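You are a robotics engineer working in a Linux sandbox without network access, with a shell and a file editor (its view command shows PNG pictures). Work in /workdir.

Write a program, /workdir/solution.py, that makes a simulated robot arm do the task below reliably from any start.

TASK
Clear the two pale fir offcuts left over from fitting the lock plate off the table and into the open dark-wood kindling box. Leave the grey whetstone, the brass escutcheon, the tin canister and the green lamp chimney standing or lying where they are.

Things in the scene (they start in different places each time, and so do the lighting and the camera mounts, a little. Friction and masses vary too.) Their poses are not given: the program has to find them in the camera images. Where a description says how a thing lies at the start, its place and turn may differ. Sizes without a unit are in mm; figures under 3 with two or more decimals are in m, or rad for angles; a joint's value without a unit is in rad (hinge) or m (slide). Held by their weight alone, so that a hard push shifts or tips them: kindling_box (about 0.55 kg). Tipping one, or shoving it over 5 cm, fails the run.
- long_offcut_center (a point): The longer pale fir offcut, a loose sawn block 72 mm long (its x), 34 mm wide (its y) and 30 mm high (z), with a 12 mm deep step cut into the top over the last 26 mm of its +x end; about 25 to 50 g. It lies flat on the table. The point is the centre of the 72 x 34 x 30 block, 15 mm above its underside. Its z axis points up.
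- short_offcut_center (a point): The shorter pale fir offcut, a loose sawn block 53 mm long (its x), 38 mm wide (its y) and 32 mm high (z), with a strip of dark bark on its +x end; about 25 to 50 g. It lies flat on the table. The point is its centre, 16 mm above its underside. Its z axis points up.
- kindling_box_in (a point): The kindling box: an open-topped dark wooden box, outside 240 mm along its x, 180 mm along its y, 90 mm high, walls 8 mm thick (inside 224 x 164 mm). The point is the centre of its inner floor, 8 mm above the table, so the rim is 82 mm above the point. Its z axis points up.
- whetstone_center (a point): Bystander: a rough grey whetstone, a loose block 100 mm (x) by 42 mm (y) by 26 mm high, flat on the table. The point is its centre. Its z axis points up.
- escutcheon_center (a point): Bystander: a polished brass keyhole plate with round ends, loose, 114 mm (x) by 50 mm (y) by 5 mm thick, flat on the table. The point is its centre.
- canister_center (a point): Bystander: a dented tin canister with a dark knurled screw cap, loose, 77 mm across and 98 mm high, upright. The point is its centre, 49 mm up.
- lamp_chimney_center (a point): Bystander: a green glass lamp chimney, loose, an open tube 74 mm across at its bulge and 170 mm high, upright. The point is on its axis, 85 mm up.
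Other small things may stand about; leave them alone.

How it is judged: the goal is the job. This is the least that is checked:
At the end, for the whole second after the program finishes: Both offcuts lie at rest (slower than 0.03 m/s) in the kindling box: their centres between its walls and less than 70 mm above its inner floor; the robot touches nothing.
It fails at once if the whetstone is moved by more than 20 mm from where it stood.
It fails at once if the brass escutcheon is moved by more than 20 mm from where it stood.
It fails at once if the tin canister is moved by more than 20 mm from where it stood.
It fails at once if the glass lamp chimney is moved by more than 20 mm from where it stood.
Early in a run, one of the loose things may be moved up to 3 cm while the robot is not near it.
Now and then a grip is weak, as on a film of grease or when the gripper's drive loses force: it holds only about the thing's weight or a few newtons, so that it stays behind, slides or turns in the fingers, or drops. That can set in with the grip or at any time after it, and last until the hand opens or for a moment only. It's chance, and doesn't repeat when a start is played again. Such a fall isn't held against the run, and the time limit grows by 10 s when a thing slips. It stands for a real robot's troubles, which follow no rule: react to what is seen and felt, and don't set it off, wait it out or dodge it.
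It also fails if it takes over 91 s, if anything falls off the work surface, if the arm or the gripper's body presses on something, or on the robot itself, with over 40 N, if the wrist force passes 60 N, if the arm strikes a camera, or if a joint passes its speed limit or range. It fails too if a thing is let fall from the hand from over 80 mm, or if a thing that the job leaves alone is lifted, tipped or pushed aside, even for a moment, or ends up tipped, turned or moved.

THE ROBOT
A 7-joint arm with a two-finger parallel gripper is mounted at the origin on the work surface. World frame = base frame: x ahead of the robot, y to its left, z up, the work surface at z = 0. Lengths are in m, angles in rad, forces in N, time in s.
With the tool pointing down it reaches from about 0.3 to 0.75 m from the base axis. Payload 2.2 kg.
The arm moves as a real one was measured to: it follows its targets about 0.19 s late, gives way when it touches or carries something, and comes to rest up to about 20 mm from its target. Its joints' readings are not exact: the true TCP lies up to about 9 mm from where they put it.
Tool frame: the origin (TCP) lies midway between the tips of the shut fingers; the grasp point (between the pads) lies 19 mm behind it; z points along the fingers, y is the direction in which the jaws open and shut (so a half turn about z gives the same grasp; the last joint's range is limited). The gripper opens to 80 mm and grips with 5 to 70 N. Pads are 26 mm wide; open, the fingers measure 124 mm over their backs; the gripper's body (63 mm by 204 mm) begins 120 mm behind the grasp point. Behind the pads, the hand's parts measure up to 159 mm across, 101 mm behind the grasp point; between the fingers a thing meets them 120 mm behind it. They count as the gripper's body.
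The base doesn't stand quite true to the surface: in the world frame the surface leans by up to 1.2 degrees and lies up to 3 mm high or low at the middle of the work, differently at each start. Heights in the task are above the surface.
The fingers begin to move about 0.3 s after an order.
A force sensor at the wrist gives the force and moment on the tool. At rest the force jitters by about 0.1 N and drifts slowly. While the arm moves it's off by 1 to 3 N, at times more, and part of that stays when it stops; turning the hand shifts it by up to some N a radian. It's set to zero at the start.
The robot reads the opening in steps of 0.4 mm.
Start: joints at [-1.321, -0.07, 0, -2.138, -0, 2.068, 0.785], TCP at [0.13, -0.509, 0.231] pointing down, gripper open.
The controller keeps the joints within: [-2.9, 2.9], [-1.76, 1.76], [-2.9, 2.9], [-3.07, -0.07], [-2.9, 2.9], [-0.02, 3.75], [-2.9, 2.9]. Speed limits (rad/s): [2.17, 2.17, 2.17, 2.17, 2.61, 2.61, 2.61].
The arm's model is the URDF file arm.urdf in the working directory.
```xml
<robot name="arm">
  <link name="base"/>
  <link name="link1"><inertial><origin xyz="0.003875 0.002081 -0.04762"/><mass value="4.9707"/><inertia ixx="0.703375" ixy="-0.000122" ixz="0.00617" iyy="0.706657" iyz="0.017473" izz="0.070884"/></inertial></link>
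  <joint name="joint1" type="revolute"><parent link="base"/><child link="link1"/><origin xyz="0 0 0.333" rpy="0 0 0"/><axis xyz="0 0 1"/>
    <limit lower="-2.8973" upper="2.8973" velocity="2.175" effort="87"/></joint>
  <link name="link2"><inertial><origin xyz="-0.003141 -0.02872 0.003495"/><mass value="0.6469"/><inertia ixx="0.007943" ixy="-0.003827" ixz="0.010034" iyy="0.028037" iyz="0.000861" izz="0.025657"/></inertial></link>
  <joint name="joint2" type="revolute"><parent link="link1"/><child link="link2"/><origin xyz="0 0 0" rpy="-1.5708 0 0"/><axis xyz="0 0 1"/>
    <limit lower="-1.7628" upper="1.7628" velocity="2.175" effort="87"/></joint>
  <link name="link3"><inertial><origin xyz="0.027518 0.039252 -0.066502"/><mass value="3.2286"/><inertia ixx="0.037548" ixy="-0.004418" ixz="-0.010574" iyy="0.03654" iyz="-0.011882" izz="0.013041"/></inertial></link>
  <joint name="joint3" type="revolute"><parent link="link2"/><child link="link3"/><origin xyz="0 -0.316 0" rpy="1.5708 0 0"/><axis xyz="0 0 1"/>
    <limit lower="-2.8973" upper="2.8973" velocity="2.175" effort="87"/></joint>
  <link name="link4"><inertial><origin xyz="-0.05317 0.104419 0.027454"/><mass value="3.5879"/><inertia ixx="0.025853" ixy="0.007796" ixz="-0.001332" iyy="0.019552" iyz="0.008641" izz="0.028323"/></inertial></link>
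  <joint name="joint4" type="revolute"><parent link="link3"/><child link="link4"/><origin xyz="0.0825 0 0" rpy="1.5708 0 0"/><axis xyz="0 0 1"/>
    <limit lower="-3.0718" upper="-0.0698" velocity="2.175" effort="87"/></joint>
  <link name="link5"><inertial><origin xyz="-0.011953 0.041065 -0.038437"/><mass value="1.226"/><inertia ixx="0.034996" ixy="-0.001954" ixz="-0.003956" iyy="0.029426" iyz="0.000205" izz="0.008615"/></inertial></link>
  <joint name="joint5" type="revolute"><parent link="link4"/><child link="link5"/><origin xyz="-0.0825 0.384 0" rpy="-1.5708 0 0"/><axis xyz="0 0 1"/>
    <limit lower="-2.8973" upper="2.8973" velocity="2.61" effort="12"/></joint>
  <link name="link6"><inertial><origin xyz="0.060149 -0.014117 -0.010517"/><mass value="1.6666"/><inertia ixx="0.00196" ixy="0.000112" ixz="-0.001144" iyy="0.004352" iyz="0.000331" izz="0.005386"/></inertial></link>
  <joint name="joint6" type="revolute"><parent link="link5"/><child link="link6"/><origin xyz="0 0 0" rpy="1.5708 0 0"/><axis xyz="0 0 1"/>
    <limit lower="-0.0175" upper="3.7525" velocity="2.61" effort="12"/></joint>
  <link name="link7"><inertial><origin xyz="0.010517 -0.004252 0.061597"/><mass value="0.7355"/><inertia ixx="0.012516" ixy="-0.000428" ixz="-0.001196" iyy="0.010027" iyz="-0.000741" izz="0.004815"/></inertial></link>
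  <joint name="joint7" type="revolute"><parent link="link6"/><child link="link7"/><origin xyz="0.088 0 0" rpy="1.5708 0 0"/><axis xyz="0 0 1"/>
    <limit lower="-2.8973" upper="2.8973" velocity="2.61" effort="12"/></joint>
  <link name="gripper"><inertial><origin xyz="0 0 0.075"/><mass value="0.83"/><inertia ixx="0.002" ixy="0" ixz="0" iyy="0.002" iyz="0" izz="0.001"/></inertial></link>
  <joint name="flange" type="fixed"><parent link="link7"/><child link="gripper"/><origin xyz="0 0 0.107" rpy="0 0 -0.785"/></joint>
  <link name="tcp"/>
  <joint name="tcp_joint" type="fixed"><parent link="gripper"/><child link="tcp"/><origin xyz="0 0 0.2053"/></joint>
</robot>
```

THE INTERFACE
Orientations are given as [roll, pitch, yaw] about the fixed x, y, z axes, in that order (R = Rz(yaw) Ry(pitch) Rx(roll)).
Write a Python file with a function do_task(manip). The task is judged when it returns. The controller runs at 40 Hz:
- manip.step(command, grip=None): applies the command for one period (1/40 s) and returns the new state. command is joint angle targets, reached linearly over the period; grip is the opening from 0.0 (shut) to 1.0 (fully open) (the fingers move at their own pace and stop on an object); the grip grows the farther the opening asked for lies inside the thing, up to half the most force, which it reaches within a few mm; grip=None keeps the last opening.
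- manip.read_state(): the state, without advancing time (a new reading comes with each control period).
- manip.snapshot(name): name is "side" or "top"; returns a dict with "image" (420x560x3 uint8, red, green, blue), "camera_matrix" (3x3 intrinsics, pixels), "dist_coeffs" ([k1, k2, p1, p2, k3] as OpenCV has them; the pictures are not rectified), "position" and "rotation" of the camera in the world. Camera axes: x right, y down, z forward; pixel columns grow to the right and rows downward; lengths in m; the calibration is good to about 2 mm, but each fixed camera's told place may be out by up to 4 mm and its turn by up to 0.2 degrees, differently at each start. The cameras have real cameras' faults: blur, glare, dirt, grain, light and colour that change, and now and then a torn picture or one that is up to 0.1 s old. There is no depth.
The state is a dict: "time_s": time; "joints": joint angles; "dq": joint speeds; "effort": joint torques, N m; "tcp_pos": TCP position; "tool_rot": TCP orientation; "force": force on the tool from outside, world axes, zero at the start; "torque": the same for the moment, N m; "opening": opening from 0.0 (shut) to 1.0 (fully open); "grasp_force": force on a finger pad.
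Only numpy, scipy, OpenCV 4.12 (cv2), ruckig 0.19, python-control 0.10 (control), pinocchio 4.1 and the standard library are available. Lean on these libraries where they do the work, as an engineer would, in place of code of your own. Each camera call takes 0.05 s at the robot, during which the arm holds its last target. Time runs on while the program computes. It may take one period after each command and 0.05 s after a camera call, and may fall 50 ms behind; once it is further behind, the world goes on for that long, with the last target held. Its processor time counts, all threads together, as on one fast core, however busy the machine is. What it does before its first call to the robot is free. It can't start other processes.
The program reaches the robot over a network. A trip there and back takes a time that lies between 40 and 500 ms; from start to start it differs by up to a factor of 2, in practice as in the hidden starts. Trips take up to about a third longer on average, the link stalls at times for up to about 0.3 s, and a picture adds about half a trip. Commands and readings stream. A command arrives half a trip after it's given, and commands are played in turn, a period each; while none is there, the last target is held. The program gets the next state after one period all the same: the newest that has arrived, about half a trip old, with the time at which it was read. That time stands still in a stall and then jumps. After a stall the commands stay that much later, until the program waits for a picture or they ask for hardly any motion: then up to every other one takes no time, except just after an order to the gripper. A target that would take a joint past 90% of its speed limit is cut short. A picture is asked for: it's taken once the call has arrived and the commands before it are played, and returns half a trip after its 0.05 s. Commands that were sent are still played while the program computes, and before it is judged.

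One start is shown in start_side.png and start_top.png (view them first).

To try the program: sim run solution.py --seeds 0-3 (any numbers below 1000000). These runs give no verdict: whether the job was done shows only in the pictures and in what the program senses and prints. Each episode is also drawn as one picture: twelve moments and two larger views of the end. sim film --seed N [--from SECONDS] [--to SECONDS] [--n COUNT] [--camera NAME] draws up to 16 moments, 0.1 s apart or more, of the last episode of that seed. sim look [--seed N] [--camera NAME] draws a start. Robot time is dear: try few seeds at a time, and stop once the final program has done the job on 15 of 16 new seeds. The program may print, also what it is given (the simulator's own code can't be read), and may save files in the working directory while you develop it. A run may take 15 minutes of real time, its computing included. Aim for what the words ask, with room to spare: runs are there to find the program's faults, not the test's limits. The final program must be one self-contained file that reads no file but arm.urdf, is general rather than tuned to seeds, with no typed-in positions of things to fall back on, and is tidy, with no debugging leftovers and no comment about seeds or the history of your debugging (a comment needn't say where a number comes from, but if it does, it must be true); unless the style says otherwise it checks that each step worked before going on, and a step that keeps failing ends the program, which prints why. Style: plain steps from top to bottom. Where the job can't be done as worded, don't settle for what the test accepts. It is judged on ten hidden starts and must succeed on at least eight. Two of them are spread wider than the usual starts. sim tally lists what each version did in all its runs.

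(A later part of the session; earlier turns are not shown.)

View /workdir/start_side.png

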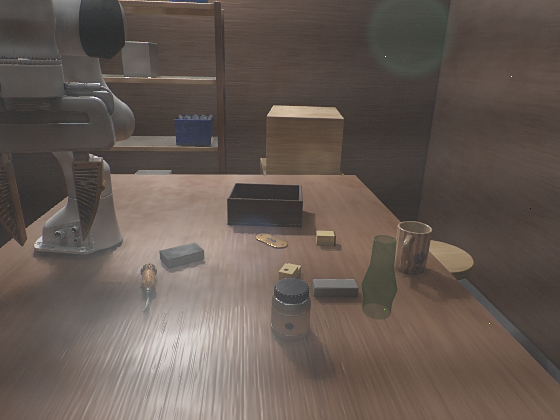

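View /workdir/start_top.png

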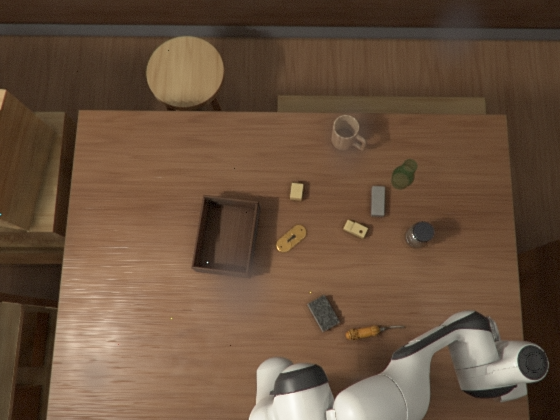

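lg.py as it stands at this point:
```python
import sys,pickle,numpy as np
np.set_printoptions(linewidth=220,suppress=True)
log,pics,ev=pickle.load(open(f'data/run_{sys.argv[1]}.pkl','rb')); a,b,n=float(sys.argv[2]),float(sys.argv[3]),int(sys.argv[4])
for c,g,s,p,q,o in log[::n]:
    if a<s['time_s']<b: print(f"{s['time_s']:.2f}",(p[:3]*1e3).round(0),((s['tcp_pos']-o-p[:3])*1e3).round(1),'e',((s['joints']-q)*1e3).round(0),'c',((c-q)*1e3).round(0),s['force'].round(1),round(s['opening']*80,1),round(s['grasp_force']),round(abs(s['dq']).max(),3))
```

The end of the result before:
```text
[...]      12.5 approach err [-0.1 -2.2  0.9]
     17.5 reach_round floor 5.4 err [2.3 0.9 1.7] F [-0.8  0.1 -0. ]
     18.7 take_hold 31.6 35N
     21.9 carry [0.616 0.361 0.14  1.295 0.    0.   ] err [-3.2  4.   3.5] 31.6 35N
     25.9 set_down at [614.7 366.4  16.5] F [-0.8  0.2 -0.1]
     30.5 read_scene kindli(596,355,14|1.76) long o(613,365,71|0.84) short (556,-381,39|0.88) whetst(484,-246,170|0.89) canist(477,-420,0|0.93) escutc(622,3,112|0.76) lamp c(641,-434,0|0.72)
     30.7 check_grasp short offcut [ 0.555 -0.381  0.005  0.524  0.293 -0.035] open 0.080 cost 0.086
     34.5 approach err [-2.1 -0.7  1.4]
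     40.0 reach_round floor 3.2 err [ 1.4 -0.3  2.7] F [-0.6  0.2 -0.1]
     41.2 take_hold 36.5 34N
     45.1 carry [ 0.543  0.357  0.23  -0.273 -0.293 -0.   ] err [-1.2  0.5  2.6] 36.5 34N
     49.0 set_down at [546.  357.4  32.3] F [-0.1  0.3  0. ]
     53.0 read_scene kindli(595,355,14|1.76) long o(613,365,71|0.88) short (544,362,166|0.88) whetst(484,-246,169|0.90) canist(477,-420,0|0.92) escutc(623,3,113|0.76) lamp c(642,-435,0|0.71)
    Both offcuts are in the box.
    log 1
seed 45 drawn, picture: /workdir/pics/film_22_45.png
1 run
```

View /workdir/pics/film_22_45.png

```bash
cd /workdir; python lg.py 1 34 50 8 | cut -c1-200
```

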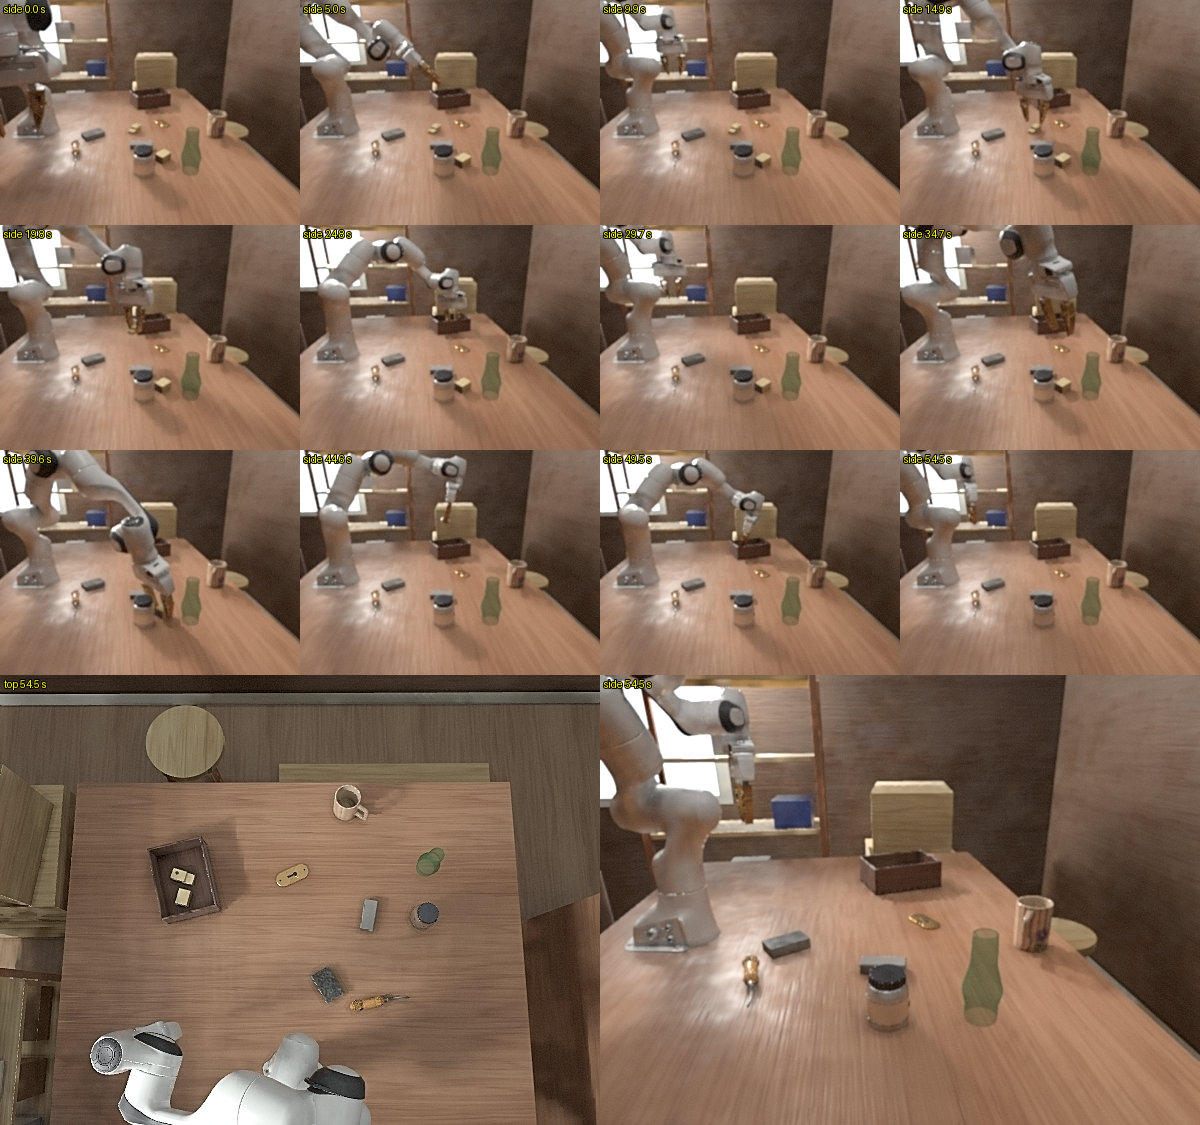

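```text
34.15 [ 555. -381.  230.] [-2.1 -0.7  1.4] e [-4. -6.  2. -4. -5.  0. -6.] c [-11.   2.   8.  25.  16. -22. -15.] [-0.6  0.2 -0. ] 79.5 0 0.001
34.34 [ 555. -381.  230.] [-2.1 -0.7  1.4] e [-4. -6.  2. -4. -5.  0. -6.] c [-11.   2.   8.  25.  16. -22. -15.] [-1.   0.1 -0. ] 79.5 0 0.002
34.53 [ 555. -381.  229.] [-2.1 -0.8  2.2] e [-4. -6.  2. -3. -5. -2. -6.] c [-10.   1.   8.  21.  16. -14. -16.] [-0.5  0.5  0.1] 79.5 0 0.003
34.73 [ 555. -381.  206.] [-2.1 -0.7 25.1] e [ -6. -25.   2.  29. -15. -51.  11.] c [ -6.  -7.   7.  -0.  17.  15. -17.] [-0.6  0.3  0. ] 79.5 0 0.001
34.92 [ 555. -381.  158.] [-1.9 -0.9 70.4] e [ -12.  -73.    2.   80.  -39. -146.   48.] c [  2.  -8.   1.  -1.  18.  16. -16.] [-0.9  0.1  0.7] 79.5 0 0.106
34.98 [ 555. -381.  108.] [ -1.8  -1.1 117.3] e [ -19. -137.    3.  111.  -72. -237.   91.] c [  2.  -8.   1.  -2.  18.  16. -17.] [-0.9 -0.  -0.1] 79.5 0 0.155
35.33 [ 555. -381.   66.] [-0.6  0.2 99.2] e [ -16. -139.    3.   62.  -81. -197.   98.] c [  2.  -9.   1.  -3.  19.  16. -18.] [-0.5  0.3 -1. ] 79.5 0 0.21
35.53 [ 555. -381.   55.] [ 0.9  0.1 82.8] e [ -13. -125.    3.   36.  -68. -153.   83.] c [  2.  -9.   2.  -4.  19.  17. -18.] [-1.   0.6  0.7] 79.5 0 0.411
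35.74 [ 555. -381.   55.] [-0.7  1.4 34.1] e [ -7. -59.   3.   4. -32. -62.  38.] c [  2.  -9.   2.  -4.  19.  17. -18.] [-0.5 -0.1 -0.1] 79.5 0 0.397
35.95 [ 555. -381.   55.] [-2.1  1.7 -0.7] e [ -2.  -1.   3.  -1. -11.  -7.  11.] c [  2.  -9.   2.  -4.  19.  17. -18.] [-0.3 -0.  -1.2] 79.5 0 0.136
36.15 [ 555. -381.   55.] [-1.7  1.  -4.1] e [-2.  5.  3. -1. -8.  1.  8.] c [  2.  -9.   2.  -4.  19.  17. -18.] [-0.7  0.1 -0.1] 79.5 0 0.019
36.33 [ 555. -381.   55.] [-1.5  0.7 -4. ] e [-2.  5.  3. -1. -8.  2.  7.] c [  2.  -9.   2.  -4.  19.  17. -18.] [-0.9  0.4  0.2] 79.5 0 0.004
36.55 [ 555. -381.   55.] [-1.5  0.7 -4. ] e [-2.  5.  3. -1. -8.  2.  7.] c [  6. -22.  -5.  -7.  25.   4. -24.] [-0.7  0.1  0.1] 79.5 0 0.002
36.74 [ 555. -381.   55.] [-1.4  0.6 -3.9] e [-2.  5.  3. -1. -8.  2.  7.] c [  6. -22.  -5.  -7.  25.   4. -24.] [-0.8  0.2 -0.4] 79.5 0 0.023
36.94 [ 555. -381.   55.] [ 0.2  0.1 -0.3] e [-2.  0.  3. -1. -2.  2.  3.] c [  6. -22.  -5.  -7.  25.   4. -24.] [-0.6  0.2 -0. ] 79.5 0 0.029
37.13 [ 555. -381.   53.] [ 0.8 -0.3  3.9] e [-2. -7.  3. -1. -4. -2.  5.] c [  6. -14.  -4.  -3.  25.  13. -24.] [-0.6  0.3  0. ] 79.5 0 0.001
37.34 [ 555. -381.   46.] [ 0.8 -0.3 10.9] e [ -3. -19.   3.  -1. -10. -13.  12.] c [  7. -13.  -4.  -1.  26.  14. -24.] [-0.6  0.1 -0.1] 79.5 0 0.008
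37.52 [ 555. -381.   39.] [ 1.   0.1 17.6] e [ -4. -31.   3.  -1. -14. -25.  16.] c [  7. -12.  -4.  -1.  26.  13. -24.] [-0.5  0.1  0.3] 79.5 0 0.026
37.70 [ 555. -381.   32.] [ 0.8  0.5 20.4] e [ -5. -37.   3.  -2. -15. -31.  18.] c [  7. -11.  -4.   1.  26.  13. -24.] [-0.8  0.1 -0.3] 79.5 0 0.058
37.95 [ 555. -381.   25.] [ 0.5  0.7 17.8] e [ -5. -33.   3.  -3. -14. -28.  16.] c [  7. -10.  -4.   3.  26.  12. -24.] [-1.1  0.5 -0.2] 79.5 0 0.059
38.14 [ 555. -381.   18.] [ 0.5  0.8 19.1] e [ -5. -36.   3.  -5. -16. -29.  18.] c [  7.  -8.  -4.   6.  26.  11. -24.] [-0.9 -0.  -0.3] 79.5 0 0.052
38.33 [ 555. -381.   11.] [ 0.4  0.9 20. ] e [ -5. -39.   3.  -7. -16. -30.  19.] c [  7.  -6.  -4.  10.  26.   9. -24.] [-0.7 -0.   0.3] 79.5 0 0.062
38.54 [ 555. -381.    4.] [ 0.1  1.1 19.6] e [ -5. -40.   3.  -9. -16. -28.  18.] c [  6.  -5.  -4.  13.  26.   8. -24.] [-0.5  0.2 -0.5] 79.5 0 0.063
38.73 [ 555. -381.   -3.] [-0.2  1.3 19.8] e [ -5. -41.   3. -12. -17. -27.  19.] c [  7.  -5.  -4.  13.  26.   9. -24.] [-0.4  0.4  0.1] 79.5 0 0.064
38.92 [ 555. -381.  -10.] [-0.1  1.2 20.3] e [ -5. -43.   3. -13. -17. -27.  19.] c [  7.  -5.  -4.  13.  26.   9. -24.] [-0.7  0.6  0.5] 79.5 0 0.069
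39.15 [ 555. -381.  -17.] [ 0.2  1.1 20.3] e [ -5. -43.   3. -13. -16. -27.  19.] c [  7.  -5.  -4.  13.  26.   9. -24.] [-2.5  0.6  5.9] 79.5 3 0.037
39.34 [ 555. -381.   -5.] [ 0.7  1.1 10.1] e [ -3. -21.   2.  -7.   1. -13.   1.] c [  2. -26.  -3.  -3. -13. -20.  18.] [-3.6  0.6  7.2] 79.5 3 0.035
39.55 [ 555. -381.    8.] [ 0.6  1.  -3.3] e [ -1.   6.   2.  -2.  20.   7. -19.] c [ -1. -30.  -1.  -9. -14. -18.  17.] [-4.3  1.2  8.8] 79.5 4 0.002
39.67 [ 555. -381.    8.] [ 0.7  1.  -2.4] e [ -1.   4.   2.  -1.  18.   5. -19.] c [ -1. -30.  -1.  -9. -14. -18.  17.] [-2.3  0.3  3.4] 79.5 2 0.047
39.95 [ 555. -381.    8.] [ 1.2 -0.2  2.2] e [-1. -4.  2. -1.  6.  2. -8.] c [ -1. -30.  -1.  -9. -14. -18.  17.] [-0.2 -0.   0.1] 79.5 0 0.018
40.12 [ 555. -381.    8.] [ 1.4 -0.3  2.9] e [-1. -5.  2. -1.  6.  1. -7.] c [ -1. -30.  -1.  -9. -14. -18.  17.] [-0.7  0.1 -0.2] 79.5 0 0.003
40.31 [ 555. -381.    8.] [ 1.4 -0.2  2.9] e [-1. -5.  2. -1.  6.  1. -7.] c [ -1. -30.  -1.  -9. -14. -18.  17.] [-0.8  0.1 -0.2] 79.5 0 0.003
40.52 [ 555. -381.    8.] [ 1.3 -0.2  2.9] e [-1. -5.  2. -2.  6.  1. -7.] c [ -1. -30.  -1.  -9. -14. -18.  17.] [-0.4 -0.  -0. ] 76.9 0 0.002
40.74 [ 555. -381.    8.] [ 1.3 -0.2  2.9] e [-1. -5.  2. -1.  6.  1. -7.] c [ -1. -30.  -1.  -9. -14. -18.  17.] [-0.8  0.1 -0.2] 56.0 0 0.001
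40.95 [ 555. -381.    8.] [ 1.4 -0.2  2.9] e [-1. -5.  2. -1.  5.  1. -7.] c [ -1. -30.  -1.  -9. -14. -18.  17.] [-0.7  0.   0.3] 36.5 34 0.005
41.15 [ 555. -381.    8.] [ 1.3 -0.3  3. ] e [-1. -5.  2. -1.  5.  1. -7.] c [ -1. -30.  -1.  -9. -14. -18.  17.] [-0.5  0.1  0.2] 36.5 34 0.002
41.33 [ 555. -381.   16.] [ 1.3 -0.2 -5.1] e [  0.  11.   2.   1.  14.  13. -16.] c [ -3. -30.   1.  -9. -14. -18.  17.] [-0.7  0.1 -0.1] 36.5 34 0.001
41.54 [ 555. -381.   55.] [  1.3  -0.2 -43.6] e [  6.  82.   2.   6.  51.  74. -58.] c [ -6. -29.   4.  -7. -14. -19.  16.] [-0.7  0.1 -0.7] 36.5 34 0.039
41.75 [ 555. -381.  105.] [  1.9   0.6 -80.5] e [ 13. 140.   2.  -6.  72. 139. -85.] c [ -6. -19.   4.  11. -14. -25.  17.] [-1.5  0.1 -1.8] 36.5 34 0.245
41.94 [ 555. -381.  155.] [  4.9  -0.  -89.9] e [ 15. 142.   2. -31.  68. 167. -85.] c [ -6. -18.   4.  13. -13. -25.  17.] [ 0.6  1.2 -0.1] 36.5 34 0.432
42.13 [ 555. -381.  204.] [  6.7  -1.4 -87.4] e [ 13. 118.   2. -61.  58. 177. -79.] c [ -6. -17.   4.  14. -13. -24.  16.] [-0.   0.2 -0.3] 36.5 34 0.483
42.34 [ 555. -381.  229.] [  5.2  -0.6 -58.6] e [  8.  65.   2. -62.  35. 128. -53.] c [ -6. -16.   4.  15. -13. -24.  16.] [0.2 0.8 0.5] 36.5 34 0.498
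42.54 [ 556. -380.  230.] [  2.8  -0.4 -13.6] e [  1.  12.   2. -21.  14.  39. -23.] c [ -2. -17.   2.  12. -12. -19.  16.] [-0.4 -0.7  0.8] 36.5 34 0.357
42.73 [ 571. -356.  230.] [-13.1 -23.6   7.6] e [ -55.    0.    2.   16.   38.  -20. -104.] c [  6. -25.  -3. -10. -12.  13.  16.] [-0.9  0.2  1.4] 36.5 34 0.058
42.93 [ 602. -295.  230.] [-43.4 -81.    7.1] e [-176.   14.    2.   32.  112.  -43. -319.] c [  6. -25.  -3. -10. -12.  13.  16.] [-1.9 -1.3 -0.2] 36.5 34 0.319
43.15 [ 636. -203.  230.] [ -55.2 -138.8    3.4] e [-278.    5.    2.    1.  173.    6. -516.] c [  6.  -2.  -3.  27. -12. -23.  15.] [-1.6 -1.3 -0.2] 36.5 34 0.911
43.35 [ 657. -104.  230.] [ -41.5 -168.3    0.9] e [-312.  -36.    3.  -76.  159.  104. -577.] c [  6.  -2.  -3.  28. -11. -23.  13.] [-0.6 -1.5 -0.3] 36.5 34 1.575
43.50 [662.  -4. 230.] [ -22.5 -191.9    1. ] e [-333.  -98.    5. -176.  109.  205. -603.] c [  6.  -1.  -3.  29. -11. -23.  12.] [ 1.5 -0.3 -1.6] 36.5 34 1.676
43.70 [652.  95. 230.] [   3.2 -184.8    3.7] e [-296. -151.    7. -248.   21.  252. -527.] c [  5.  -0.  -6.  30.  19. -23.   6.] [ 0.5 -0.1 -1. ] 36.5 34 1.473
43.93 [627. 192. 230.] [  26.9 -166.5    4.7] e [-243. -161.    7. -253.  -50.  229. -434.] c [  5.   0.  -6.  30.  19. -23.   8.] [-0.2  0.8 -1.2] 36.5 34 1.26
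44.12 [590. 280. 230.] [  51.  -163.5    4.3] e [-221. -141.    7. -215. -105.  186. -406.] c [  4.   1.  -6.  31.  19. -23.   9.] [-1.6 -0.1 -0.8] 36.5 34 1.15
44.33 [558. 335. 230.] [  55.4 -121.1    3.7] e [-159.  -81.    7. -113. -109.   97. -306.] c [  4.  -0.  -6.  29.  19. -22.  10.] [-0.5  0.1 -0.9] 36.5 34 1.065
44.54 [544. 356. 230.] [ 32.6 -55.9   2.8] e [ -75.  -30.    7.  -34.  -65.   32. -156.] c [  4. -11.  -6.  10.  19. -14.  10.] [-0.1  1.1 -1.3] 36.5 34 0.788
44.75 [543. 357. 230.] [ 4.8 -7.7  2. ] e [-11. -14.   7. -15. -20.  13. -39.] c [  4. -11.  -6.   9.  19. -14.  10.] [-0.8  1.8 -0.8] 36.5 34 0.353
44.94 [543. 357. 230.] [-2.5  2.9  2.6] e [  3. -14.   7. -15.  -6.  10.  -5.] c [  4. -11.  -6.   9.  19. -14.  10.] [-0.3  0.7 -0.3] 36.5 34 0.045
45.14 [543. 357. 230.] [-1.2  0.5  2.6] e [  3. -14.   1. -15.  -3.  10.  -3.] c [  4. -11.  -6.   9.  19. -14.  10.] [-0.2  0.1 -0.2] 36.5 34 0.018
45.33 [543. 357. 219.] [-1.   0.2 13.8] e [  2. -16.  -0.  10.  -2. -17.   2.] c [  4. -12.  -6.   0.  20.  12.  -6.] [-0.2  0.2 -0.5] 36.5 34 0.001
45.54 [543. 357. 177.] [-1.   0.2 55.2] e [  -1.  -32.   -0.   89.   -5. -112.   19.] c [  4. -12.  -7.  -1.  21.  12. -17.] [-0.3  0.1  0.1] 36.5 34 0.022
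45.73 [543. 357. 127.] [ 1.8  1.2 90.9] e [  -3.  -61.   -0.  134.   -8. -181.   35.] c [  5. -13.  -7.  -2.  21.  12. -18.] [0.1 0.3 1.3] 36.5 34 0.363
45.94 [543. 357.  78.] [ 4.1  1.1 92.1] e [  -6.  -82.   -0.  105.  -11. -176.   34.] c [  5. -13.  -7.  -3.  22.  12. -19.] [-0.7  0.5  0.8] 36.5 34 0.503
46.12 [543. 357.  52.] [ 3.6  0.3 72.2] e [  -6.  -77.   -0.   63.  -10. -135.   26.] c [  5. -14.  -7.  -3.  22.  12. -20.] [-0.1 -0.1 -0.9] 36.5 34 0.443
46.33 [543. 357.  50.] [ 2.5 -0.1 29.7] e [ -3. -34.  -0.  22.  -5. -53.  11.] c [  5. -14.  -7.  -3.  22.  12. -20.] [ 0.2  0.3 -0.9] 36.5 34 0.353
46.52 [543. 357.  50.] [ 1.2 -0.9  2.6] e [-2.  0. -0.  8. -1. -9.  2.] c [  5. -14.  -7.  -3.  22.  12. -20.] [-0.3 -0.2 -1.9] 36.5 34 0.1
46.74 [543. 357.  50.] [ 1.9 -0.5 -0.6] e [-2.  5. -0.  8. -0. -2.  0.] c [  5. -14.  -7.  -3.  22.  12. -20.] [-0.2  0.1 -0.4] 36.5 34 0.005
46.94 [543. 357.  45.] [ 2.1 -0.4  4.5] e [ -2.  -2.  -0.   9.  -1. -10.   2.] c [  5. -14.  -7.  -3.  22.  12. -20.] [-0.2  0.1 -0.2] 36.5 34 0.002
47.13 [543. 357.  38.] [ 2.3 -0.3 11.5] e [ -2. -12.  -0.  11.  -2. -21.   4.] c [  5. -14.  -7.  -4.  22.  12. -20.] [-0.2  0.2 -0.3] 36.5 34 0.009
47.33 [543. 357.  31.] [ 2.6 -0.1 17.3] e [ -3. -22.  -0.  10.  -3. -28.   6.] c [  5. -14.  -6.  -4.  22.  12. -20.] [-0.   0.4 -0.3] 36.5 34 0.045
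47.53 [543. 357.  24.] [ 2.3 -0.4 18. ] e [ -3. -24.  -0.   7.  -3. -28.   6.] c [  5. -14.  -6.  -4.  23.  12. -20.] [-0.4  0.1 -0.5] 36.5 34 0.064
47.74 [543. 357.  17.] [ 2.1 -0.5 16.8] e [ -3. -23.  -0.   6.  -3. -26.   5.] c [  5. -14.  -6.  -4.  23.  12. -20.] [-0.2  0.2 -0.7] 36.5 34 0.059
47.92 [543. 357.  13.] [ 1.8 -0.2 15.8] e [ -3. -22.  -0.   5.  -2. -25.   5.] c [  5. -15.  -6.  -5.  22.   9. -20.] [-0.2 -0.6  4.8] 36.5 34 0.008
48.14 [543. 357.  26.] [ 1.9 -0.2  2.9] e [-2. -2. -0.  4.  1. -4.  0.] c [  4. -26.  -5.  -7.  11. -17.  -2.] [-0.6 -0.5  5.6] 36.5 34 0.001
48.33 [543. 357.  30.] [ 2.  -0.1 -1. ] e [-2.  4. -0.  4.  2.  3. -1.] c [  4. -26.  -4.  -6.   8. -17.   4.] [-0.6 -0.5  2.3] 36.5 34 0.005
48.54 [543. 357.  30.] [2.5 0.1 0.4] e [-2.  2. -0.  4.  2.  2. -1.] c [  4. -26.  -4.  -6.   8. -17.   4.] [-0.3  0.  -0.4] 36.5 34 0.014
48.73 [543. 357.  30.] [2.7 0.3 1.6] e [-2. -0. -0.  4.  2.  1. -1.] c [  4. -26.  -4.  -6.   8. -17.   4.] [-0.2  0.1 -0.3] 36.5 34 0.004
48.95 [543. 357.  30.] [2.7 0.3 2. ] e [-2. -1. -0.  4.  2.  1. -1.] c [  4. -26.  -4.  -6.   8. -17.   4.] [-0.   0.2  0.1] 51.8 0 0.003
49.14 [543. 357.  36.] [ 2.7  0.4 -3.2] e [-1.  7. -0.  3.  3. 10. -3.] c [  4. -24.  -3.  -3.   3. -18.  11.] [0.  0.1 0.1] 54.4 0 0.001
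49.33 [543. 357.  71.] [  2.7   0.4 -38.2] e [  0.  55.  -0. -10.   8.  69. -16.] c [  1. -16.   0.  13. -12. -24.  15.] [ 0.1  0.2 -0.3] 54.4 0 0.016
49.53 [543. 357. 121.] [  1.8   1.  -77.9] e [  3.  98.  -0. -43.  15. 141. -33.] c [ -2. -16.   3.  14. -11. -23.  14.] [ 0.1  0.3 -1.4] 54.4 0 0.244
49.73 [543. 357. 171.] [  3.    3.3 -89.3] e [  5.  94.  -0. -78.  14. 172. -38.] c [ -5. -15.   5.  15. -11. -22.  13.] [-0.2  0.8 -1.6] 54.4 0 0.456
49.95 [543. 357. 215.] [  2.4   3.8 -70.7] e [   6.   44.   -0. -111.   10.  161.  -33.] c [ -5. -14.   5.  16. -10. -21.  13.] [ 0.  -0.1 -0.1] 54.4 0 0.511
```

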